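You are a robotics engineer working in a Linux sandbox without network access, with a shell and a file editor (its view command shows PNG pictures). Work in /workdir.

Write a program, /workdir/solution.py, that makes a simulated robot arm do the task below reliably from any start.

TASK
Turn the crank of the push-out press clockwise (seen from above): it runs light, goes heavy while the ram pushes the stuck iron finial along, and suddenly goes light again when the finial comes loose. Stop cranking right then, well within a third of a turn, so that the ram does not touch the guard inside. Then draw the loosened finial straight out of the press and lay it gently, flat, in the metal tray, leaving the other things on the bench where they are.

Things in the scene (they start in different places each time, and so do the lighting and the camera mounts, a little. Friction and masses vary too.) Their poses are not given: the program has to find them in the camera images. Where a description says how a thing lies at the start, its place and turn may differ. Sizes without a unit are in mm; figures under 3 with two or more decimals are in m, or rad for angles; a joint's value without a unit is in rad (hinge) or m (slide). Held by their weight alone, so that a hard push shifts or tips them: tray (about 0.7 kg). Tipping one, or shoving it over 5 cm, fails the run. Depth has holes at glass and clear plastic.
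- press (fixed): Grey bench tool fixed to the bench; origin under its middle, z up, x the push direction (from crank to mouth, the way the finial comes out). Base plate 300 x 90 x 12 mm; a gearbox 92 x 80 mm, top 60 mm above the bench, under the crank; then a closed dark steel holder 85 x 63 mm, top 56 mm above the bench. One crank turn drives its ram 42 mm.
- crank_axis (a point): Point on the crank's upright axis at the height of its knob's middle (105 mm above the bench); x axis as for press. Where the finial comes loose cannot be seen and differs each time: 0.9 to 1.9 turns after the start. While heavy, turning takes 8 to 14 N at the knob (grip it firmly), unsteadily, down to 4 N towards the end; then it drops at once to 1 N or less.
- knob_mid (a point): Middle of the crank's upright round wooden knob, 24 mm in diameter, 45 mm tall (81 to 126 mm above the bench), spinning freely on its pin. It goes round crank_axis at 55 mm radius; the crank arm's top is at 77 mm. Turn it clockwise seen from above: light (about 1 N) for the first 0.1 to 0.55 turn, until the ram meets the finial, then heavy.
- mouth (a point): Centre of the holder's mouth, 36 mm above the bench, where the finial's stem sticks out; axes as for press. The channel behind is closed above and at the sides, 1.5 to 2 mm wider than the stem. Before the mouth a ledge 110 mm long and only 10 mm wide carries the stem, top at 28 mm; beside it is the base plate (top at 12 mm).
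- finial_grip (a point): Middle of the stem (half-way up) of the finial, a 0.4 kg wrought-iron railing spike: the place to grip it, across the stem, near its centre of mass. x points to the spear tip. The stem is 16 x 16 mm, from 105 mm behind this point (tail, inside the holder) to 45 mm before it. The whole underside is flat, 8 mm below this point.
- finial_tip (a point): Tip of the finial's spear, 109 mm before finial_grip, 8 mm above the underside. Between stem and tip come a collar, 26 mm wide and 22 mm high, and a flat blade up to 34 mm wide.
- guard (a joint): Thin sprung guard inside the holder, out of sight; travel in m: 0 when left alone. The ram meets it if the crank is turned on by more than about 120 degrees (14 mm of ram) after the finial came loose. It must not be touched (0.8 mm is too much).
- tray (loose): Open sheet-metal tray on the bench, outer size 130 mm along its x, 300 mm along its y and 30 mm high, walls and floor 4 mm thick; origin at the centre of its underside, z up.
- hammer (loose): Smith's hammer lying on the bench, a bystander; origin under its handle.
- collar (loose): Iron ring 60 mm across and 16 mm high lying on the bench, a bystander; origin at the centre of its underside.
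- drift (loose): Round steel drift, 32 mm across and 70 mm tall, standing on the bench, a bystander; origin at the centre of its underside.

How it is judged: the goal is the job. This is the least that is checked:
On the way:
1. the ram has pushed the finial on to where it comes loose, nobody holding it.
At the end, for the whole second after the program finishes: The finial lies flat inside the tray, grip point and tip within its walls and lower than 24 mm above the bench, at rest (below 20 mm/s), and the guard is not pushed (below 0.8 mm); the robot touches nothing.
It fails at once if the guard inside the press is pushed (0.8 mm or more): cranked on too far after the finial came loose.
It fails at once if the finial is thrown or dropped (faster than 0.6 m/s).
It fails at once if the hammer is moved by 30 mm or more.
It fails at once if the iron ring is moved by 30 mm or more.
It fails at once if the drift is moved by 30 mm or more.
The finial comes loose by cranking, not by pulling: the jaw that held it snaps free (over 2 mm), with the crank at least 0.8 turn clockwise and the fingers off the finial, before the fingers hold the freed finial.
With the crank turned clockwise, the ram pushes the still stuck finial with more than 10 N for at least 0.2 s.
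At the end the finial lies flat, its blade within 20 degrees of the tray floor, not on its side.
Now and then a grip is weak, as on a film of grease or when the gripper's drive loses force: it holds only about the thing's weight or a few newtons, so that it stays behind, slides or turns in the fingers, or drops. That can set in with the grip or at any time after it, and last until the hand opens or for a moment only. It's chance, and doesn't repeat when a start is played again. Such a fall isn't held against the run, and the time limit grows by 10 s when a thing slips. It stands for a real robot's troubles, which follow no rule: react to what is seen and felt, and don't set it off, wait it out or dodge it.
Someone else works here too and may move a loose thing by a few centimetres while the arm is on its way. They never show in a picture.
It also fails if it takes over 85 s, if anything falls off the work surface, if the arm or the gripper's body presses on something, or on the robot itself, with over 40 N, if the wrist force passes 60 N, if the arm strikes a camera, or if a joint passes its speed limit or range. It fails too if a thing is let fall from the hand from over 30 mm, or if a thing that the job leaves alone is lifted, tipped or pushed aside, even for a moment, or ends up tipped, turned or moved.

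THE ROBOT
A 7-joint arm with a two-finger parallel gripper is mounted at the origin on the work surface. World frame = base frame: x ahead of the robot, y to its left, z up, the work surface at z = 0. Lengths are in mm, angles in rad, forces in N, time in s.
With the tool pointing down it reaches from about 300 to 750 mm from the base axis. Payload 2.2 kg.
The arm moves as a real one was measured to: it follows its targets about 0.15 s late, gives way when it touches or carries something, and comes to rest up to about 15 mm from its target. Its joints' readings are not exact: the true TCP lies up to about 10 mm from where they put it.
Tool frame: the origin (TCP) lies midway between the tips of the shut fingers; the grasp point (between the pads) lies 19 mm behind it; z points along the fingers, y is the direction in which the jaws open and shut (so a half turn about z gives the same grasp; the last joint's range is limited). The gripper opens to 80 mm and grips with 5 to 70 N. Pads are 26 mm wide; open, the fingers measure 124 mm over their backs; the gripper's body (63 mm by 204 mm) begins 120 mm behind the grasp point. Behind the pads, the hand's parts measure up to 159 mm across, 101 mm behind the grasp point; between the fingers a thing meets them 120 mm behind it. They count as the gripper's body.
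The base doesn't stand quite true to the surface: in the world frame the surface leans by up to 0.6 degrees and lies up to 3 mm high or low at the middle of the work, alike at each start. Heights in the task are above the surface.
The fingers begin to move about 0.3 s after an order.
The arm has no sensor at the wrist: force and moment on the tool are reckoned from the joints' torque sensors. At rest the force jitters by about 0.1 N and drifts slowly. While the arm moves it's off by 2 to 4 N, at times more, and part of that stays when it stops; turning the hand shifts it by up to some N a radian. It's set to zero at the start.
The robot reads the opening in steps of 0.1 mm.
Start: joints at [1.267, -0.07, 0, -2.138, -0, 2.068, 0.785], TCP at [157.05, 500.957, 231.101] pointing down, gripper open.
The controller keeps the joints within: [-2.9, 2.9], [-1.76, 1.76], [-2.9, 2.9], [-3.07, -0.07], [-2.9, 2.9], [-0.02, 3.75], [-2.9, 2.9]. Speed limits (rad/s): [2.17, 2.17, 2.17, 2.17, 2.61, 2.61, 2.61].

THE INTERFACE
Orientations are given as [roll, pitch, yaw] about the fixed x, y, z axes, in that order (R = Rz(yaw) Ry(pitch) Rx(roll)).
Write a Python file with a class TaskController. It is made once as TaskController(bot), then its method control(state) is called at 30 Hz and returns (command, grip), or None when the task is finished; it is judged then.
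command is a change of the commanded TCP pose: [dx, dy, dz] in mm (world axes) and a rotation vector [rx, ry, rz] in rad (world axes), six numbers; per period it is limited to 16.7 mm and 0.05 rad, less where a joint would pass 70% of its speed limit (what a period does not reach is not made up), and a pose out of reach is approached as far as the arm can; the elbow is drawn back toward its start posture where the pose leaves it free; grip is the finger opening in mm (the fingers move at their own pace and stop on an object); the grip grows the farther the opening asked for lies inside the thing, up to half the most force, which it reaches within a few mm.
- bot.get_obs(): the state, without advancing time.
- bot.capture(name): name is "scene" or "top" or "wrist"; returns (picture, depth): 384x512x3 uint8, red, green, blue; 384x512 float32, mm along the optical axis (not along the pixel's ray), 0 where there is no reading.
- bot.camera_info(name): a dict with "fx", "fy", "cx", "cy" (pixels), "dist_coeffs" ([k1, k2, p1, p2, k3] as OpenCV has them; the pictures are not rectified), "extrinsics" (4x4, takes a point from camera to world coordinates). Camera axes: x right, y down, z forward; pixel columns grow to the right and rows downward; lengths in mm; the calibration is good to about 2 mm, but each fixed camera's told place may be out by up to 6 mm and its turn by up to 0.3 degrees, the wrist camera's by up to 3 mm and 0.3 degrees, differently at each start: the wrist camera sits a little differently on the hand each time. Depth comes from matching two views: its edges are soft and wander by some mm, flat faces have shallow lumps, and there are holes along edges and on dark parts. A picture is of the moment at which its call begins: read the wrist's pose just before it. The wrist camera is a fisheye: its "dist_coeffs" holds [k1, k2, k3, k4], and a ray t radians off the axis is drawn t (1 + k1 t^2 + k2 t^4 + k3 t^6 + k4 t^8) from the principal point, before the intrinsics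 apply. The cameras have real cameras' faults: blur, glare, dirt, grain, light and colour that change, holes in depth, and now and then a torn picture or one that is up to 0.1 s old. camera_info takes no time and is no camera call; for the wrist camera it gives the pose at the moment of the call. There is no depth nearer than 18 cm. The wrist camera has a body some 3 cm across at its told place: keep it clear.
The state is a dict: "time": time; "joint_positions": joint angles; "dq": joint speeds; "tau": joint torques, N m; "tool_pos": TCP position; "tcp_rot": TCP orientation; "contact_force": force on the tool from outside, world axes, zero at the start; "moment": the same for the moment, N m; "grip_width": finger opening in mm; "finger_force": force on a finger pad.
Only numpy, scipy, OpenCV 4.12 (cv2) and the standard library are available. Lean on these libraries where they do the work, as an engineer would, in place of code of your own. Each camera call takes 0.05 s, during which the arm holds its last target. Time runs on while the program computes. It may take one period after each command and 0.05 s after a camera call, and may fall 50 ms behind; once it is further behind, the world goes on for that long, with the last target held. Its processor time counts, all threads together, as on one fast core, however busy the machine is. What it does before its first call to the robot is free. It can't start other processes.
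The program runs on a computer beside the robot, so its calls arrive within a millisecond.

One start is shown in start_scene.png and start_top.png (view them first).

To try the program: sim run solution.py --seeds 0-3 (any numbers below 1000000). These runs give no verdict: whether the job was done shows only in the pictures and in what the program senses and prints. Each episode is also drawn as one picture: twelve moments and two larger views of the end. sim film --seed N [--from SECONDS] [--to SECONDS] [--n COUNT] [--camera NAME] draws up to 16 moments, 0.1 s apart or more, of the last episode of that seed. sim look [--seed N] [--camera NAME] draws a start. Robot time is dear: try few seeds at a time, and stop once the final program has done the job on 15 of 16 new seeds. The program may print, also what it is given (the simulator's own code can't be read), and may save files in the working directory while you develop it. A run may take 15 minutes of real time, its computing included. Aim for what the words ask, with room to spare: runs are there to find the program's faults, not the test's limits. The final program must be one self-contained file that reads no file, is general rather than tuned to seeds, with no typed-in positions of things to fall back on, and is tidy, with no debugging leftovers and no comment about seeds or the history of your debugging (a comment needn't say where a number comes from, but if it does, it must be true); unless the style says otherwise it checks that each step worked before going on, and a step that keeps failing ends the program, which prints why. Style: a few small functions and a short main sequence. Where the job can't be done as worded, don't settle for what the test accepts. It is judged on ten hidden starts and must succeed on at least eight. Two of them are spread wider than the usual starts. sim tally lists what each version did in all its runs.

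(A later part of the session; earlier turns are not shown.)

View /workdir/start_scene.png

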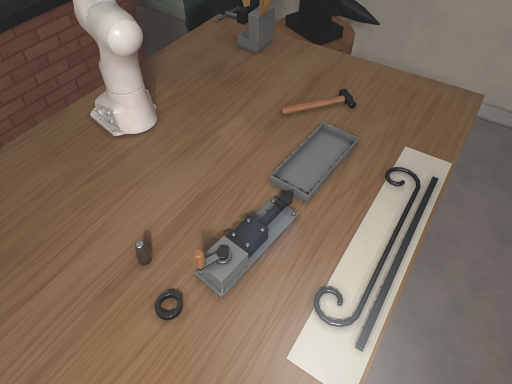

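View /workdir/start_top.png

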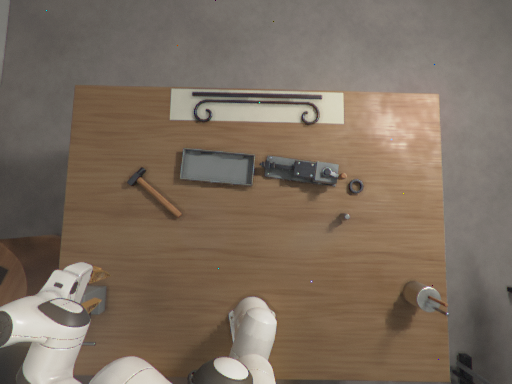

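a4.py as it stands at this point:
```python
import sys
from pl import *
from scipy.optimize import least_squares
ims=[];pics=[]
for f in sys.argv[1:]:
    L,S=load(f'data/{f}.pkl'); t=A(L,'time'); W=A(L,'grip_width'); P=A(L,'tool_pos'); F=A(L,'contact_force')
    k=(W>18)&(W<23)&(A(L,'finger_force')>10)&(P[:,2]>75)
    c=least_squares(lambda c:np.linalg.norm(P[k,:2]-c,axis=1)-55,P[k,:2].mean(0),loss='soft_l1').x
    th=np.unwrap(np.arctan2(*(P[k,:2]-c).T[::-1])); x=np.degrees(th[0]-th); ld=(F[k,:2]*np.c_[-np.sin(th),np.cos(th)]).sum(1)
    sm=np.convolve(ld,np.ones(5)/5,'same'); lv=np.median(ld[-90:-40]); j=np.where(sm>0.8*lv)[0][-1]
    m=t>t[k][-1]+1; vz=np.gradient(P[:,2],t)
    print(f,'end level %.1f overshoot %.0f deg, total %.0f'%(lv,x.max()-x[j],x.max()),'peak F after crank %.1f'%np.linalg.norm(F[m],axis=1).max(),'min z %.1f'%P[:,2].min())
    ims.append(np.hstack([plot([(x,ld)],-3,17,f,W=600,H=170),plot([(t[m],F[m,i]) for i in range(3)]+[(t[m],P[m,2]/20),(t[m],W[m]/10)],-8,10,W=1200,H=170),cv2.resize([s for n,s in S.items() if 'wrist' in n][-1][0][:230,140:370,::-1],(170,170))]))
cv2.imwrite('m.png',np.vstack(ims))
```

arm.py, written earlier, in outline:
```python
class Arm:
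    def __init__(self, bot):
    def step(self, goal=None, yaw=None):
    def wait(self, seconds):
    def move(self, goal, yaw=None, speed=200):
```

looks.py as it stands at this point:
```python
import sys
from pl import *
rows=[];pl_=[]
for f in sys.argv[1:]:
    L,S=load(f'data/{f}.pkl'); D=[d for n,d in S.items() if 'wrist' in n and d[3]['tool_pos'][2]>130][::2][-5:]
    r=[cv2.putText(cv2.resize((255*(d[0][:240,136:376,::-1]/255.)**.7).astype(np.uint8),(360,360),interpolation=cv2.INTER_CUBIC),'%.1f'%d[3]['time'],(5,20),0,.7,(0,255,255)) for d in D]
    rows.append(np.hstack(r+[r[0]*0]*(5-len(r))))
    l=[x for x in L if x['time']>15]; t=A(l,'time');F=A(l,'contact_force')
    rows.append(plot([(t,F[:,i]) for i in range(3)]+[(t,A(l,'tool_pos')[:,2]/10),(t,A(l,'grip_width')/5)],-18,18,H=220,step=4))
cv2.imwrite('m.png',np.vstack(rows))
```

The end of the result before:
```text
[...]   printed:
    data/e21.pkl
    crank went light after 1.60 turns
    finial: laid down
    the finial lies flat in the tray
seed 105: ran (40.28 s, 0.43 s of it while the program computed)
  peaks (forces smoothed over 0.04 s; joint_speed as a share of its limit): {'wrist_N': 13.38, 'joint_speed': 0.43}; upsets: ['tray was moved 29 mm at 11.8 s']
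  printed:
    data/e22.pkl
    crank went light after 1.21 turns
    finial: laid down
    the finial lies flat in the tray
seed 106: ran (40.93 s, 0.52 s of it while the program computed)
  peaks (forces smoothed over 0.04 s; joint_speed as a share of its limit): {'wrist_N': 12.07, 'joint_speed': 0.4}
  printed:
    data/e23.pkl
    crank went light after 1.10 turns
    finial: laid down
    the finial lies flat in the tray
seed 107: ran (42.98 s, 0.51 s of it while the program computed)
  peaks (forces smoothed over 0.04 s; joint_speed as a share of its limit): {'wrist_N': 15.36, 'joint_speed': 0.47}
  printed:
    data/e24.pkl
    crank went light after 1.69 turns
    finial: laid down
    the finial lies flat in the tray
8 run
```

```bash
cd /workdir; python3 a4.py e17 e20 e19 e18 e21 e22 e23 e24
```

View /workdir/m.png

```text
e17 end level 12.8 overshoot 33 deg, total 423 peak F after crank 6.7 min z 11.0
e20 end level 11.6 overshoot 30 deg, total 408 peak F after crank 7.2 min z 10.6
e19 end level 12.0 overshoot 27 deg, total 414 peak F after crank 6.3 min z 8.3
e18 end level 10.9 overshoot 25 deg, total 481 peak F after crank 6.4 min z 10.5
e21 end level 11.3 overshoot 31 deg, total 586 peak F after crank 6.5 min z 10.1
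e22 end level 11.1 overshoot 25 deg, total 449 peak F after crank 6.1 min z 11.8
e23 end level 9.8 overshoot 24 deg, total 409 peak F after crank 4.6 min z 11.8
e24 end level 10.0 overshoot 26 deg, total 622 peak F after crank 10.5 min z 7.7
```

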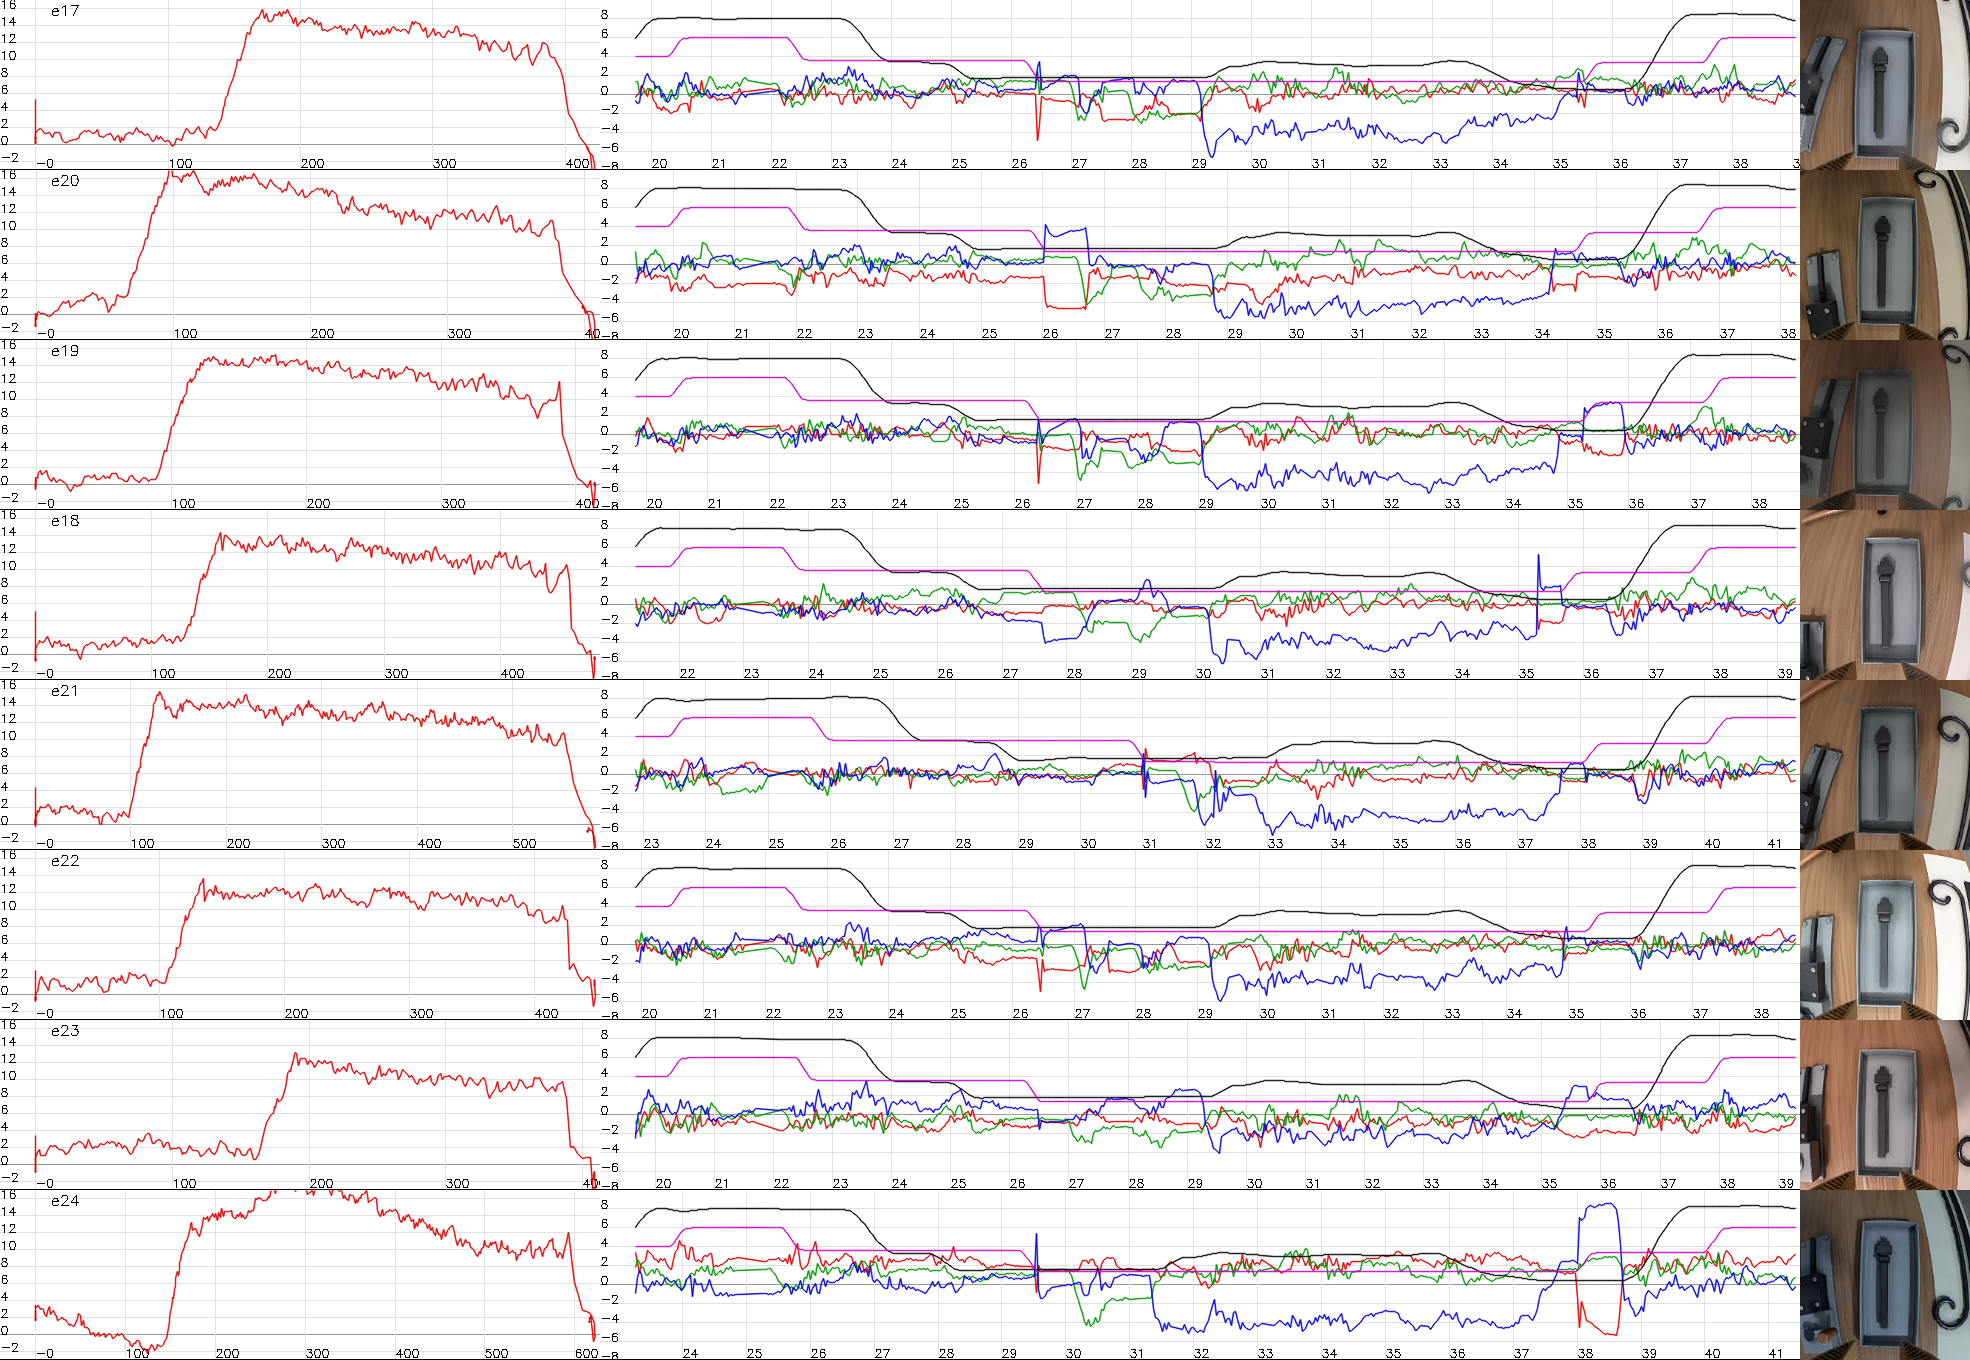

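```bash
cd /workdir; sed -n '1,40p;300,600p' solution.py; wc -l solution.py
```

```text
"""Crank the push-out press until the finial comes loose, then lay the finial in the tray.

Things are found by fitting box models to depth pictures: roughly with the scene camera, finely
with the wrist camera, whose errors of place are largely the hand's own and so cancel.
Points of a view are (x, y, height above the bench); flat poses are (x, y, yaw).
"""
import cv2
import numpy as np
from scipy.optimize import least_squares
from scipy.spatial.transform import Rotation

DT = 1 / 30
UP = np.array([0.0, 0.0, 1.0])

# Shapes are sets of boxes (x from, x to, y from, y to, z from, z to), x along the thing's length.
PRESS = np.array([(-150, 150, -45, 45, 0, 12), (-137, -45, -40, 40, 0, 60),
                  (-45, 40, -31.5, 31.5, 0, 56), (40, 150, -5, 5, 0, 28)], float)
CRANK_SWEEP = np.array([(-157, -23, -67, 67, 60, 126)], float)
TRAY = np.array([(-150, 150, -65, 65, 0, 4), (-150, 150, -65, -61, 0, 30), (-150, 150, 61, 65, 0, 30),
                 (-150, -146, -65, 65, 0, 30), (146, 150, -65, 65, 0, 30)], float)
FINIAL = np.array([(-105, 45, -8, 8, -8, 8), (45, 56, -13, 13, -8, 14), (56, 66, -9, 9, -8, 5),
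                   (66, 86, -17, 17, -8, 4.5), (86, 99, -11, 11, -8, 3.5), (99, 109, -5, 5, -8, 2)], float)
AXIS_X, MOUTH_X, CRANK_RADIUS = -90.0, 40.0, 55.0
TAIL, TIP, TRAY_FLOOR = 105.0, 109.0, 4.0

BENCH_X, BENCH_Y, CELL = (200, 880), (-520, 520), 4.0   # area searched, and its grid
LOOK_HEIGHT = 160.0     # fingertips clear the knob
KNOB_GRIP_HEIGHT = 89.0
TIPS_BELOW_AXIS = 6.5   # fingertips stay above the finial's underside, so that it touches down first
BALANCE_X = 7.0         # the finial's centre of mass is about this far ahead of its grip point
TAIL_CLEARANCE = 16.0   # between tail and mouth before lifting
EASY_REACH = 720.0
CRANK_SPEED = 45.0      # mm/s at the knob
ATTEMPTS = 5


class Failure(Exception):
    """A step that cannot be completed."""


            if stop():
                return False
            yield self.step(start + share * (goal - start), Rotation.from_rotvec(share * swing) * start_turn)
        return True

    def settle(self, tolerance, seconds=1.2, stop=lambda: False):
        """Trim the command until the arm rests at its goal. Returns False if stop() cut it short."""
        yield from self.wait(0.25)
        for _ in range(round(seconds / DT)):
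            if stop():
                return False
            miss, miss_turn = self.goal - self.position, (self.goal_turn * self.turn.inv()).as_rotvec()
            if np.linalg.norm(miss) < tolerance and np.linalg.norm(miss_turn) < 0.008 * tolerance:
                break
            self.trim = np.clip(self.trim + 0.12 * miss, -20, 20)
            self.trim_turn = np.clip(self.trim_turn + 0.12 * miss_turn, -0.05, 0.05)
            yield self.step()
        yield from self.wait(0.15)
        return True

    def reach_down(self, goal, turn, drop):
        """Come down on the goal from drop mm above it. Returns False if the fingers bump into something."""
        yield from self.move(np.r_[goal[:2], max(self.goal[2], goal[2] + drop)], turn)
        yield from self.move(goal + drop * UP)
        yield from self.settle(2.5, 0.7)
        free = self.mean_force(10)

        def bumped():
            return np.linalg.norm(self.mean_force() - free) > 9
        return (yield from self.move(goal, speed=60, stop=bumped)) and (yield from self.settle(1.5, stop=bumped))

    def let_go(self):
        """Stop pushing sideways, open the fingers a little and rise straight up."""
        if np.linalg.norm((self.goal - self.position)[:2]) > 15:
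            yield from self.move(np.r_[self.position[:2], self.goal[2]])
        if self.width > 8:
            yield from self.set_grip(min(self.width + 20, 80))
        yield from self.move(np.r_[self.goal[:2], LOOK_HEIGHT])


# ---------------------------------------------------------------- the job

class Job:
    """The steps of the task and what is known so far."""

    def __init__(self, bot, arm):
        self.bot, self.arm = bot, arm
        self.press_seen = self.press = find_fixed(bot, "press", PRESS, 360)
        self.tray = find_tray(bot, self.press_seen)
        self.view = None
        self.knob_angle = None      # unwrapped, falling as the crank turns
        self.start_angle = self.furthest_angle = None
        self.heavy_load = 0.0
        self.jaw_offset = 0.0       # sideways error of the wrist camera against the fingers
        self.held_at = 0.0          # the finial's place in the hand when it was gripped

    def look(self, place, yaw, behind):
        """Wrist view from behind the place, where the hand does not hide it."""
        self.arm.grip = 60
        spot = (place - behind * heading(yaw))[:2]
        spot *= min(1, EASY_REACH / np.linalg.norm(spot))
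        yield from self.arm.move(np.r_[spot, LOOK_HEIGHT], pointing_down(yaw), 260)
        yield from self.arm.settle(4, 0.5)
        self.view = View(self.bot, "wrist")

    def update_tray(self):
        """Find the tray afresh, taking out the fixed camera's error as it shows at the press."""
        self.tray = find_tray(self.bot, self.press_seen) + np.r_[(self.press - self.press_seen)[:2], 0]

    def grip_knob(self):
        """Returns the crank's centre at the hand's height and the free hand's force reading, or None."""
        yield from self.look(to_world([AXIS_X, 0, 0], self.press), self.press[2], 90)
        press = refine(self.view.points, PRESS, self.press)
        if press is None:
            return None
        self.press = press
        axis = to_world([AXIS_X, 0, 0], press)
        knob = find_knob(self.view, axis)
        if knob is None:
            return None
        angle = bearing(knob - axis)
        if self.knob_angle is None:
            self.knob_angle = self.start_angle = self.furthest_angle = angle
        self.knob_angle += wrap(angle - self.knob_angle)
        goal = self.view.for_arm([knob[0], knob[1], KNOB_GRIP_HEIGHT])
        if (yield from self.arm.reach_down(goal, pointing_down(press[2]), 50)):
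            bias = self.arm.mean_force(30)
            yield from self.arm.set_grip(0)
            yield from self.arm.wait(0.2)
            if self.arm.holds(24):
                return goal - CRANK_RADIUS * heading(angle), bias
        yield from self.arm.let_go()
        return None

    def turn_crank(self, centre, bias):
        """Turn clockwise until the load falls away. Returns False if the grip fails or the crank stalls first."""
        arm, seen_centre, knob_width = self.arm, centre, self.arm.width
        aim = first_angle = self.knob_angle
        # The finial cannot come loose before 0.9 turn; after a pause the ram must first meet it again.
        watch_from = min(self.start_angle - 0.8 * 2 * np.pi, self.furthest_angle - 0.25)
        loads, stalled = [self.heavy_load] * 45, 0
        while arm.holds(24) and stalled < 1.5:
            spoke = arm.position - centre
            angle = self.knob_angle = self.knob_angle + wrap(bearing(spoke) - self.knob_angle)
            self.furthest_angle = min(self.furthest_angle, angle)
            centre = centre + 0.04 * (np.hypot(*spoke[:2]) - CRANK_RADIUS) * heading(angle)
            loads.append((arm.force - bias) @ heading(angle + np.pi / 2))
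            level = self.heavy_load = np.median(loads[-45:-7])
            light = level - np.mean(loads[-7:]) > max(2.2, 0.35 * level) or np.mean(loads[-20:]) < 2.5
            if (light and angle < watch_from) or self.start_angle - angle > 2.05 * 2 * np.pi:
                yield arm.step(centre + CRANK_RADIUS * heading(angle - 0.05))
                yield from arm.wait(0.3)
                if first_angle - angle > 4:
                    self.jaw_offset = np.clip((centre - seen_centre) @ heading(self.press[2] + np.pi / 2), -6, 6)
                return arm.holds(24) and abs(arm.width - knob_width) < 1.5
            aim = max(aim - CRANK_SPEED / CRANK_RADIUS * DT, angle - 0.8)
            stalled = stalled + DT if angle - aim > 0.79 else 0
            # The arm's delay is led along the circle, its give along the tangent, so that it pushes squarely.
            ahead = max(aim, angle - 0.15)
            yield arm.step(centre + CRANK_RADIUS * (heading(ahead) + (ahead - aim) * heading(ahead - np.pi / 2)))
        yield arm.step(arm.position)
        return False

    def loosen(self):
        for _ in range(ATTEMPTS):
            grip = yield from self.grip_knob()
            if grip is None:
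                print("missed the knob")
                continue
            loose = yield from self.turn_crank(*grip)
            yield from self.arm.let_go()
            print(f"crank {'went light' if loose else 'was lost or stalled'} after "
                  f"{(self.start_angle - self.knob_angle) / (2 * np.pi):.2f} turns")
            if loose:
                return
        raise Failure("cannot hold and turn the knob")

    def locate_finial(self, expected, yaw):
        for shift in ((0, 0, 0), (-70, 0, 0), (0, 90, 0), (0, -90, 0)):
            yield from self.look(to_world(shift, [*expected[:2], yaw]), yaw, 115)
            self.update_tray()
            tray = refine(self.view.points, TRAY, self.tray)
            press = refine(self.view.points, PRESS, self.press)
            self.tray = self.tray if tray is None else tray
            found = find_finial(self.view, self.press if press is None else press, self.tray, expected)
            if found is not None:
                return found
        raise Failure("cannot find the finial")

    def lie_in_tray(self, place, turn):
        """Returns "flat", "on its side" with room to be tipped over, or None if it has to be picked up."""
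        ends = np.abs(to_local(place + turn.apply([(-TAIL, 0, 0), (TIP, 0, 0)]), self.tray))
        tilt = np.degrees(np.arccos(min(abs(turn.apply(UP)[2]), 1)))
        if tilt < 10 and (ends < [150, 63, 22]).all():
            return "flat"
        return "on its side" if tilt > 60 and (ends < [150, 32, 30]).all() else None

    def tail_inside(self, place):
        """How far the finial must be drawn for its tail to clear the mouth, if it lies in the press."""
        x, y, height = to_local(place, self.press)
        return max(MOUTH_X + TAIL + TAIL_CLEARANCE - x, 0) if abs(y) < 15 and height > 31 and x > MOUTH_X else 0

    def grip_finial(self, place, turn):
        _, pitch, yaw = turn.as_euler("xyz")
        if abs(wrap(yaw - self.press[2])) > 2:
            pitch, yaw = -pitch, yaw + np.pi
        hand = pointing_down(yaw, pitch if abs(pitch) > 0.05 else 0)
        tips = place + turn.apply([BALANCE_X, 0, 0]) + hand.apply([0, 0, TIPS_BELOW_AXIS])
        # Keep the finger on a crowded side, as by the tray's wall, close to the stem.
        x, y, z = hand.inv().apply(self.view.points - tips).T
        crowded = [np.sum((np.abs(x) < 18) & (np.abs(y - side) < 10) & (z < -4)) > 40 for side in (-24, 24)]
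        aside = 6.5 * (int(crowded[0]) - int(crowded[1])) - self.jaw_offset
        goal = self.view.for_arm(tips + hand.apply([0, aside, 0]))
        self.arm.grip = 36
        yield from self.arm.reach_down(goal, hand, 35)
        if self.arm.position[2] > goal[2] + 7:
            return False
        yield from self.arm.set_grip(0)
        self.held_at = finial_in_hand(self.bot, self.arm)
        return self.arm.holds(16)

    def draw(self, distance):
        """Pull the held finial out along its length. Returns "out", "stuck" or "slipped".

        A failing grip is given up only while the tail is in the channel; later the finial would tip off the ledge.
        """
        arm = self.arm
        start, bias, slide = arm.position, arm.mean_force(), 0.0
        along = self.view.for_arm(heading(bearing(arm.turn.apply([1, 0, 0])))) - self.view.for_arm(np.zeros(3))

        def left():
            return distance + slide - (arm.position - start) @ along

        def stuck():
            return (bias - arm.mean_force()) @ along > 13
        stride = distance - TAIL_CLEARANCE - 10 if distance > TAIL_CLEARANCE + 20 else distance + 2
        for _ in range(5):
            if not (yield from arm.move(arm.goal + stride * along, speed=40, stop=stuck)):
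                return "stuck"
            yield from arm.wait(0.3)
            slide = self.held_at - finial_in_hand(self.bot, arm)
            if arm.width < 8 or (left() > TAIL_CLEARANCE + 3 and (slide > 6 or not arm.holds(16))):
                return "slipped"
            if left() < 5:
                return "out"
            stride = left() + 2
        return "stuck"

    def laying_pose(self):
        """Flat pose for the hand in the tray: its middle, a little nearer if that is far to reach."""
        reach = np.linalg.norm(self.tray[:2])
        place = self.tray[:2] * (1 - np.clip(reach - EASY_REACH, 0, 15) / reach)
        return np.r_[place, self.press[2] + wrap(self.tray[2] - self.press[2], np.pi)]

    def route(self):
        """Flat poses that lead round the press to the tray, and the least safe height of the hand on them."""
        start = np.r_[self.arm.goal[:2], self.arm.goal_turn.as_euler("xyz")[2]]
        start[2] = self.press[2] + wrap(start[2] - self.press[2])
        poses = [start, self.laying_pose()]
        here, there = (to_local([*pose[:2], 0], self.press) for pose in poses)
        if there[0] < here[0] - 20 and abs(there[1] - here[1]) > 40:
            poses.insert(1, np.r_[to_world([here[0] + 10, there[1], 0], self.press)[:2], start[2]])
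        spine = np.linspace([-TAIL, 0, 0], [TIP, 0, 0], 12)
        swept = to_local(np.vstack([to_world(spine, pose) for a, b in zip(poses, poses[1:])
                                    for pose in np.linspace(a, b, 20)]), self.press)
        tops = [box[5] for box in np.vstack([PRESS, CRANK_SWEEP])
                if ((swept[:, :2] > box[[0, 2]] - [5, 25]) & (swept[:, :2] < box[[1, 3]] + [5, 25])).all(axis=1).any()]
        return poses, max(tops + [32]) + 28

    def carry(self):
        """Take the held finial over the tray. Returns False if it falls on the way."""
        arm = self.arm

        def fallen():
            return arm.width < 8
        poses, height = self.route()
        height = max(height, arm.goal[2] + 25)

        def go(pose):
            return arm.move(self.view.for_arm([*pose[:2], height]), pointing_down(pose[2]), 150, fallen)
        raised = False
        for pose in poses:
            if not (yield from go(pose)):
                return False
            if not raised and pose is not poses[-1] and abs(finial_in_hand(self.bot, arm) - self.held_at) > 3:
                raised, height = True, height + 30      # it has shifted in the fingers, so one end may hang low
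                yield from go(pose)
        self.update_tray()
        return (yield from go(self.laying_pose())) and not fallen()

    def lay_down(self):
        """Lower the finial until the tray takes its weight; if it hangs askew the floor levels it."""
        arm = self.arm
        yield from arm.settle(4, 0.5)
        floor = View(self.bot, "wrist").for_arm([*arm.goal[:2], TRAY_FLOOR + 8 - TIPS_BELOW_AXIS])[2]
        hanging = arm.mean_force(15)[2]
        while arm.goal[2] > floor - 25 and arm.width > 8:
            gap, support = arm.position[2] - floor, arm.mean_force()[2] - hanging
            if support > (4 if gap < 7 else 12):
                break
            yield arm.step(arm.goal - UP * DT * np.clip(2.5 * (gap - 8), 18, 60))

    def tip_over(self, place, turn):
        """Push the upper edge of the blade of a finial on its side, so that it lies down on its underside."""
        push = heading(bearing(turn.apply([0, 0, -1])))
        edge = self.view.for_arm([*(place + turn.apply([76, 0, 0]))[:2], TRAY_FLOOR + 27])
        self.arm.grip = 0
        yaw = self.press[2] + wrap(bearing(turn.apply([1, 0, 0])) - self.press[2], np.pi)
        if (yield from self.arm.reach_down(edge - 20 * push, pointing_down(yaw), 25)):
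            yield from self.arm.move(edge + 11 * push, speed=25)
            yield from self.arm.wait(0.3)

    def fetch(self, place, turn):
        """Bring the finial from where it lies into the tray. Returns how that ended."""
        if not (yield from self.grip_finial(place, turn)):
            return "not gripped"
        distance = self.tail_inside(place)
        outcome = (yield from self.draw(distance)) if distance else "out"
        if outcome != "out":
            return outcome
        if not (yield from self.carry()):
            return "dropped"
        yield from self.lay_down()
        return "laid down"

    def run(self):
        yield from self.loosen()
        expected, yaw = to_world([MOUTH_X + 85, 0, 36], self.press), self.press[2]
        for _ in range(ATTEMPTS):
            place, turn = yield from self.locate_finial(expected, yaw)
            outcome = self.lie_in_tray(place, turn)
            if outcome == "flat":
                print("the finial lies flat in the tray")
                return
            if outcome == "on its side":
                yield from self.tip_over(place, turn)
            else:
                outcome = yield from self.fetch(place, turn)
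            print("finial:", outcome)
            expected, yaw = self.arm.position, self.arm.goal_turn.as_euler("xyz")[2]
            yield from self.arm.let_go()
620 solution.py
```

```bash
cd /workdir; sim look --seed 0; sim look --seed 0 --camera top; python3 - <<'E'
import cv2,numpy as np,glob,os
f=sorted(glob.glob('pics/look_*'),key=os.path.getmtime)[-2:]
z=lambda im:cv2.resize(im,(800,600),interpolation=cv2.INTER_CUBIC)
a=cv2.imread('start_scene.png');b=cv2.imread('start_top.png')
cv2.imwrite('m.png',np.vstack([np.hstack([z(a[120:300,160:400]),z(b[100:250,165:365])]),np.hstack([z(cv2.imread(x)) for x in f])]))
E
```

View /workdir/m.png

```text
picture: /workdir/pics/look_14.png
picture: /workdir/pics/look_15.png
```

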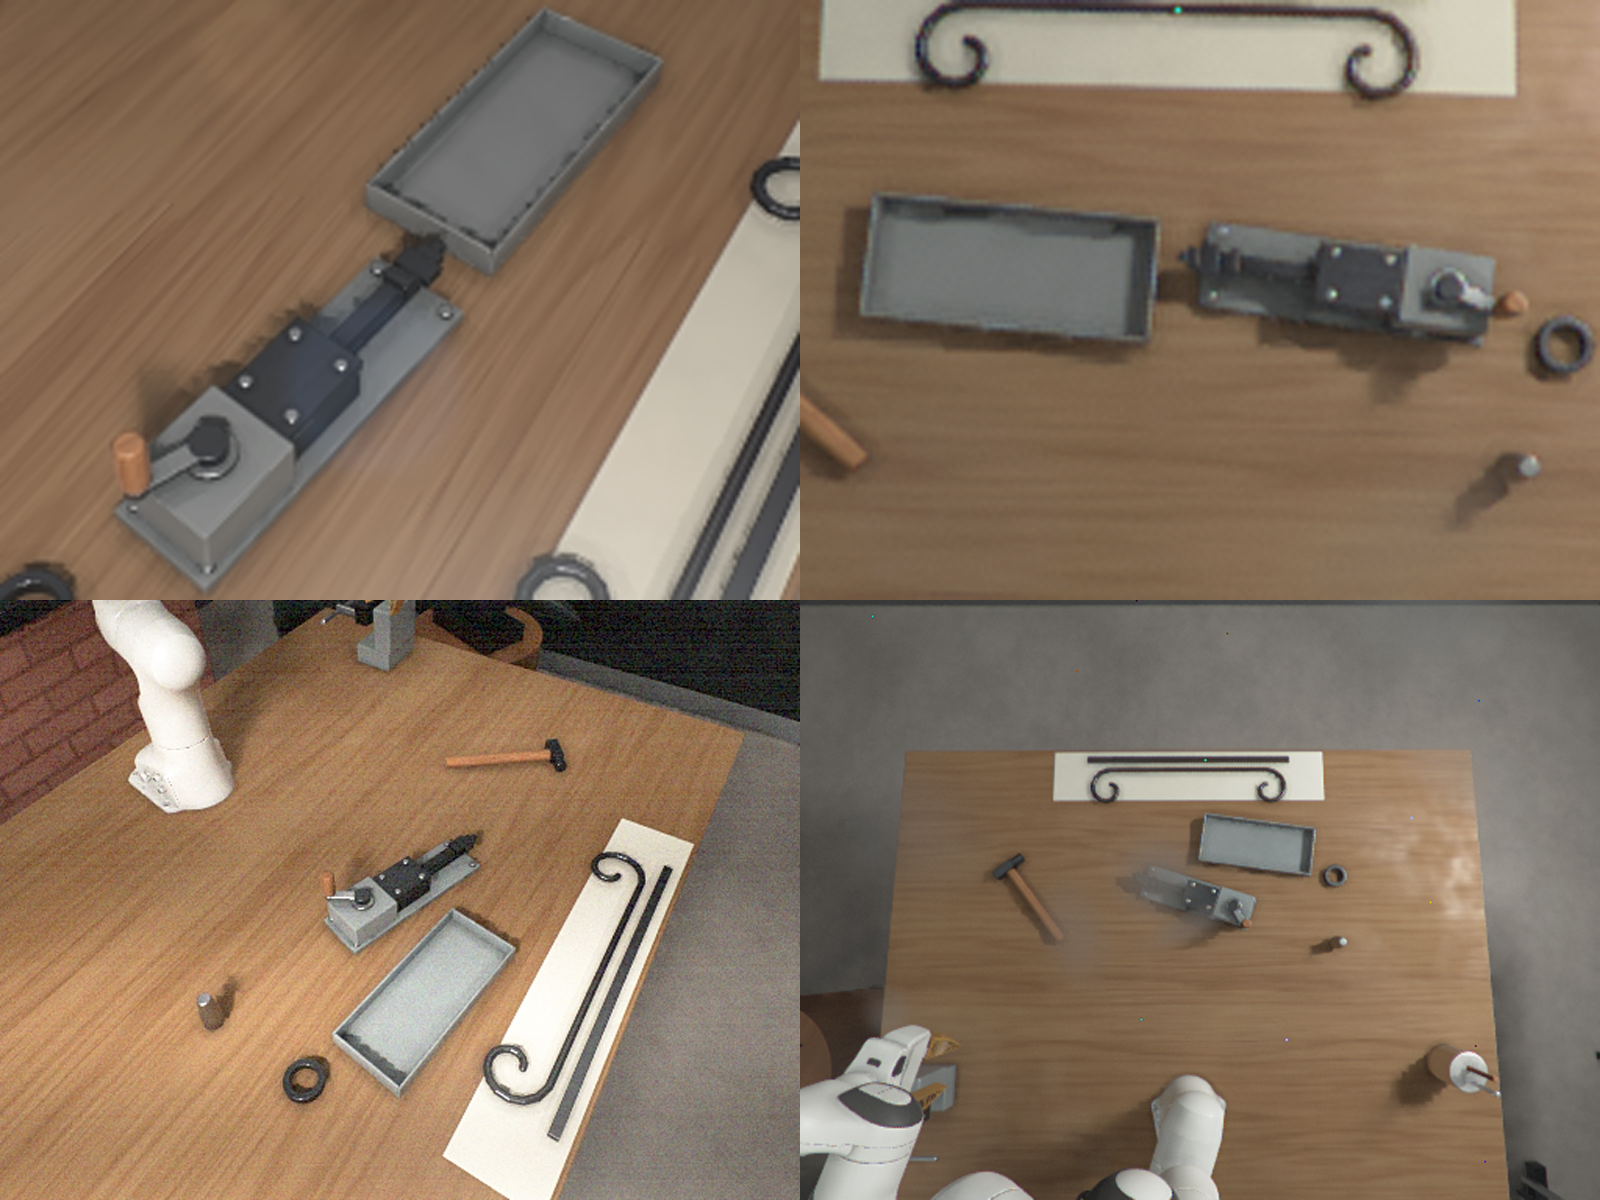

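```bash
cd /workdir; time (for s in $(seq 200 269); do sim look --seed $s --camera top | sed "s/picture: /$s /"; done > looks.txt); python3 - <<'E'
import cv2,numpy as np
T=[]
for l in open('looks.txt'):
    s,f=l.split(); im=cv2.imread(f)[100:250,130:380].copy(); T.append(cv2.putText(cv2.resize(im,(200,120)),s,(2,114),0,.5,(0,255,255)))
cv2.imwrite('m.png',np.vstack([np.hstack(T[i:i+10]) for i in range(0,70,10)]))
E
```

View /workdir/m.png

```text

real	8m7.051s
user	0m5.293s
sys	0m1.455s
```

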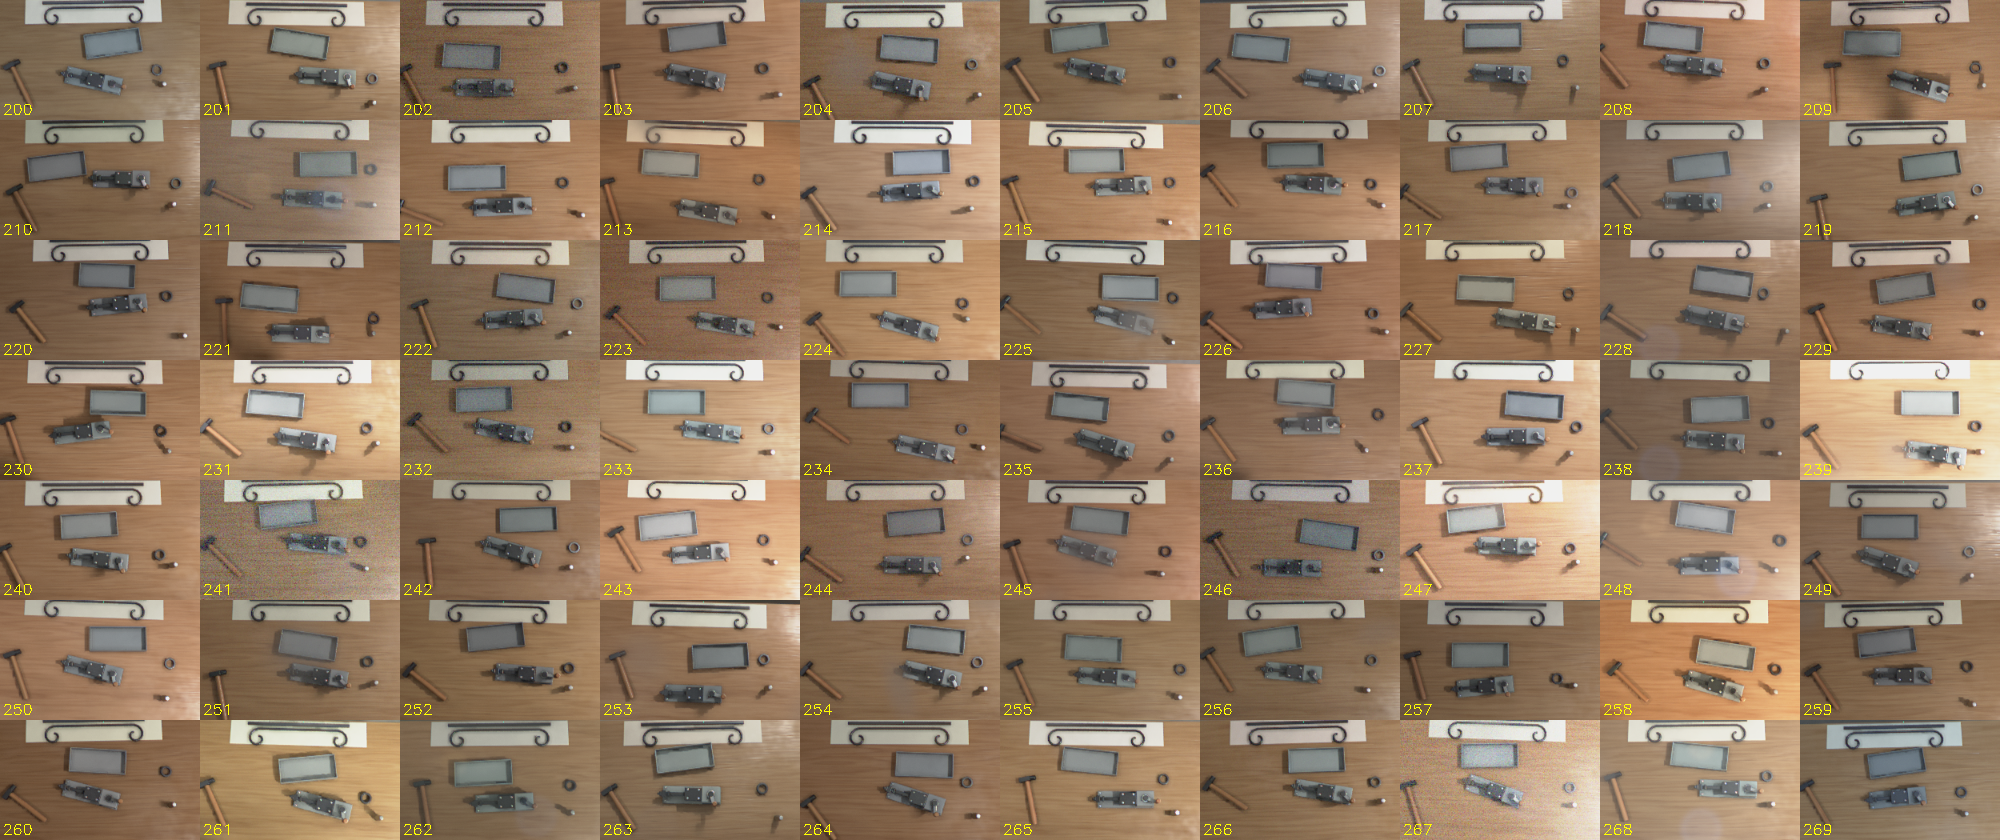

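```bash
cd /workdir; python3 - <<'E'
s=open('solution.py').read()
def rep(a,b):
    global s
    assert s.count(a)==1,a
    s=s.replace(a,b)
rep('''        loads, stalled = [self.heavy_load] * 45, 0
''','''        paused_at, paused_load = self.furthest_angle, self.heavy_load
        loads, stalled = [paused_load] * 45, 0
''')
rep("level = self.heavy_load = np.median(loads[-45:-7])","level = self.heavy_load = max(np.median(loads[-45:-7]), paused_load if angle > paused_at - 0.5 else 0)")
rep('''    def draw(self, distance):
''','''    def way_blocked(self, place, turn, distance):
        """Whether something, such as the tray's rim, stands as high as the finial's underside ahead of its blade."""
        x, y, z = turn.inv().apply(self.view.points - place).T
        off_finial = box_distance(np.c_[x, y, z], FINIAL) > 5
        return np.sum(off_finial & (x > 66) & (x < TIP + distance + 10) & (np.abs(y) < 24) & (z > -13)) > 25

    def raise_nose(self):
        """Tilt the held finial about its tail, within the channel's play."""
        arm = self.arm
        free = arm.mean_force()
        yield from arm.move(arm.goal + (TAIL * NOSE_UP + 2) * UP, arm.goal_turn * Rotation.from_euler("y", NOSE_UP))
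        yield from arm.settle(1.5, stop=lambda: np.linalg.norm(arm.mean_force() - free) > 7)

    def draw(self, distance):
''')
rep('''        outcome = (yield from self.draw(distance)) if distance else "out"
''','''        if distance and self.way_blocked(place, turn, distance):
            print("something is in the finial's way: drawing it nose up")
            yield from self.raise_nose()
        outcome = (yield from self.draw(distance)) if distance else "out"
''')
rep("EASY_REACH = 720.0\n","NOSE_UP = 0.035         # rad\nEASY_REACH = 720.0\n")
rep('''its middle, a little nearer if that is far to reach."""''','''its middle, or a little off it if that is far or close to the knob."""''')
rep('''        return np.r_[place, self.press[2] + wrap(self.tray[2]''','''        away = place - (to_world([AXIS_X, 0, 0], self.press) + CRANK_RADIUS * heading(self.knob_angle))[:2]
        place += away / np.linalg.norm(away) * np.clip(115 - np.linalg.norm(away), 0, 20)
        return np.r_[place, self.press[2] + wrap(self.tray[2]''')
open('solution.py','w').write(s)
from solution import *
print((pointing_down(0)*Rotation.from_euler('y',NOSE_UP)).apply([1,0,0]))
E
awk 'length>120' solution.py; cat solution.py harness.py > dev.py; sim run dev.py --seeds 210;  sim run dev.py --seeds 230; python3 looks.py e25 e26
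```

View /workdir/m.png

```text
[9.99387563e-01 4.28538874e-18 3.49928546e-02]
seed 210: ran (43.19 s, 0.68 s of it while the program computed)
  peaks (forces smoothed over 0.04 s; joint_speed as a share of its limit): {'wrist_N': 14.72, 'joint_speed': 0.47}; upsets: ['tray was moved 23 mm at 27.2 s']
  printed:
    data/e25.pkl
    crank went light after 1.40 turns
    something is in the finial's way: drawing it nose up
    finial: laid down
    the finial lies flat in the tray
seed 210 drawn, picture: /workdir/pics/film_26_210.png
1 run
seed 230: ran (44.2 s, 0.37 s of it while the program computed)
  peaks (forces smoothed over 0.04 s; joint_speed as a share of its limit): {'wrist_N': 14.09, 'joint_speed': 0.43}
  printed:
    data/e26.pkl
    crank went light after 1.69 turns
    finial: laid down
    the finial lies flat in the tray
seed 230 drawn, picture: /workdir/pics/film_27_230.png
1 run
```

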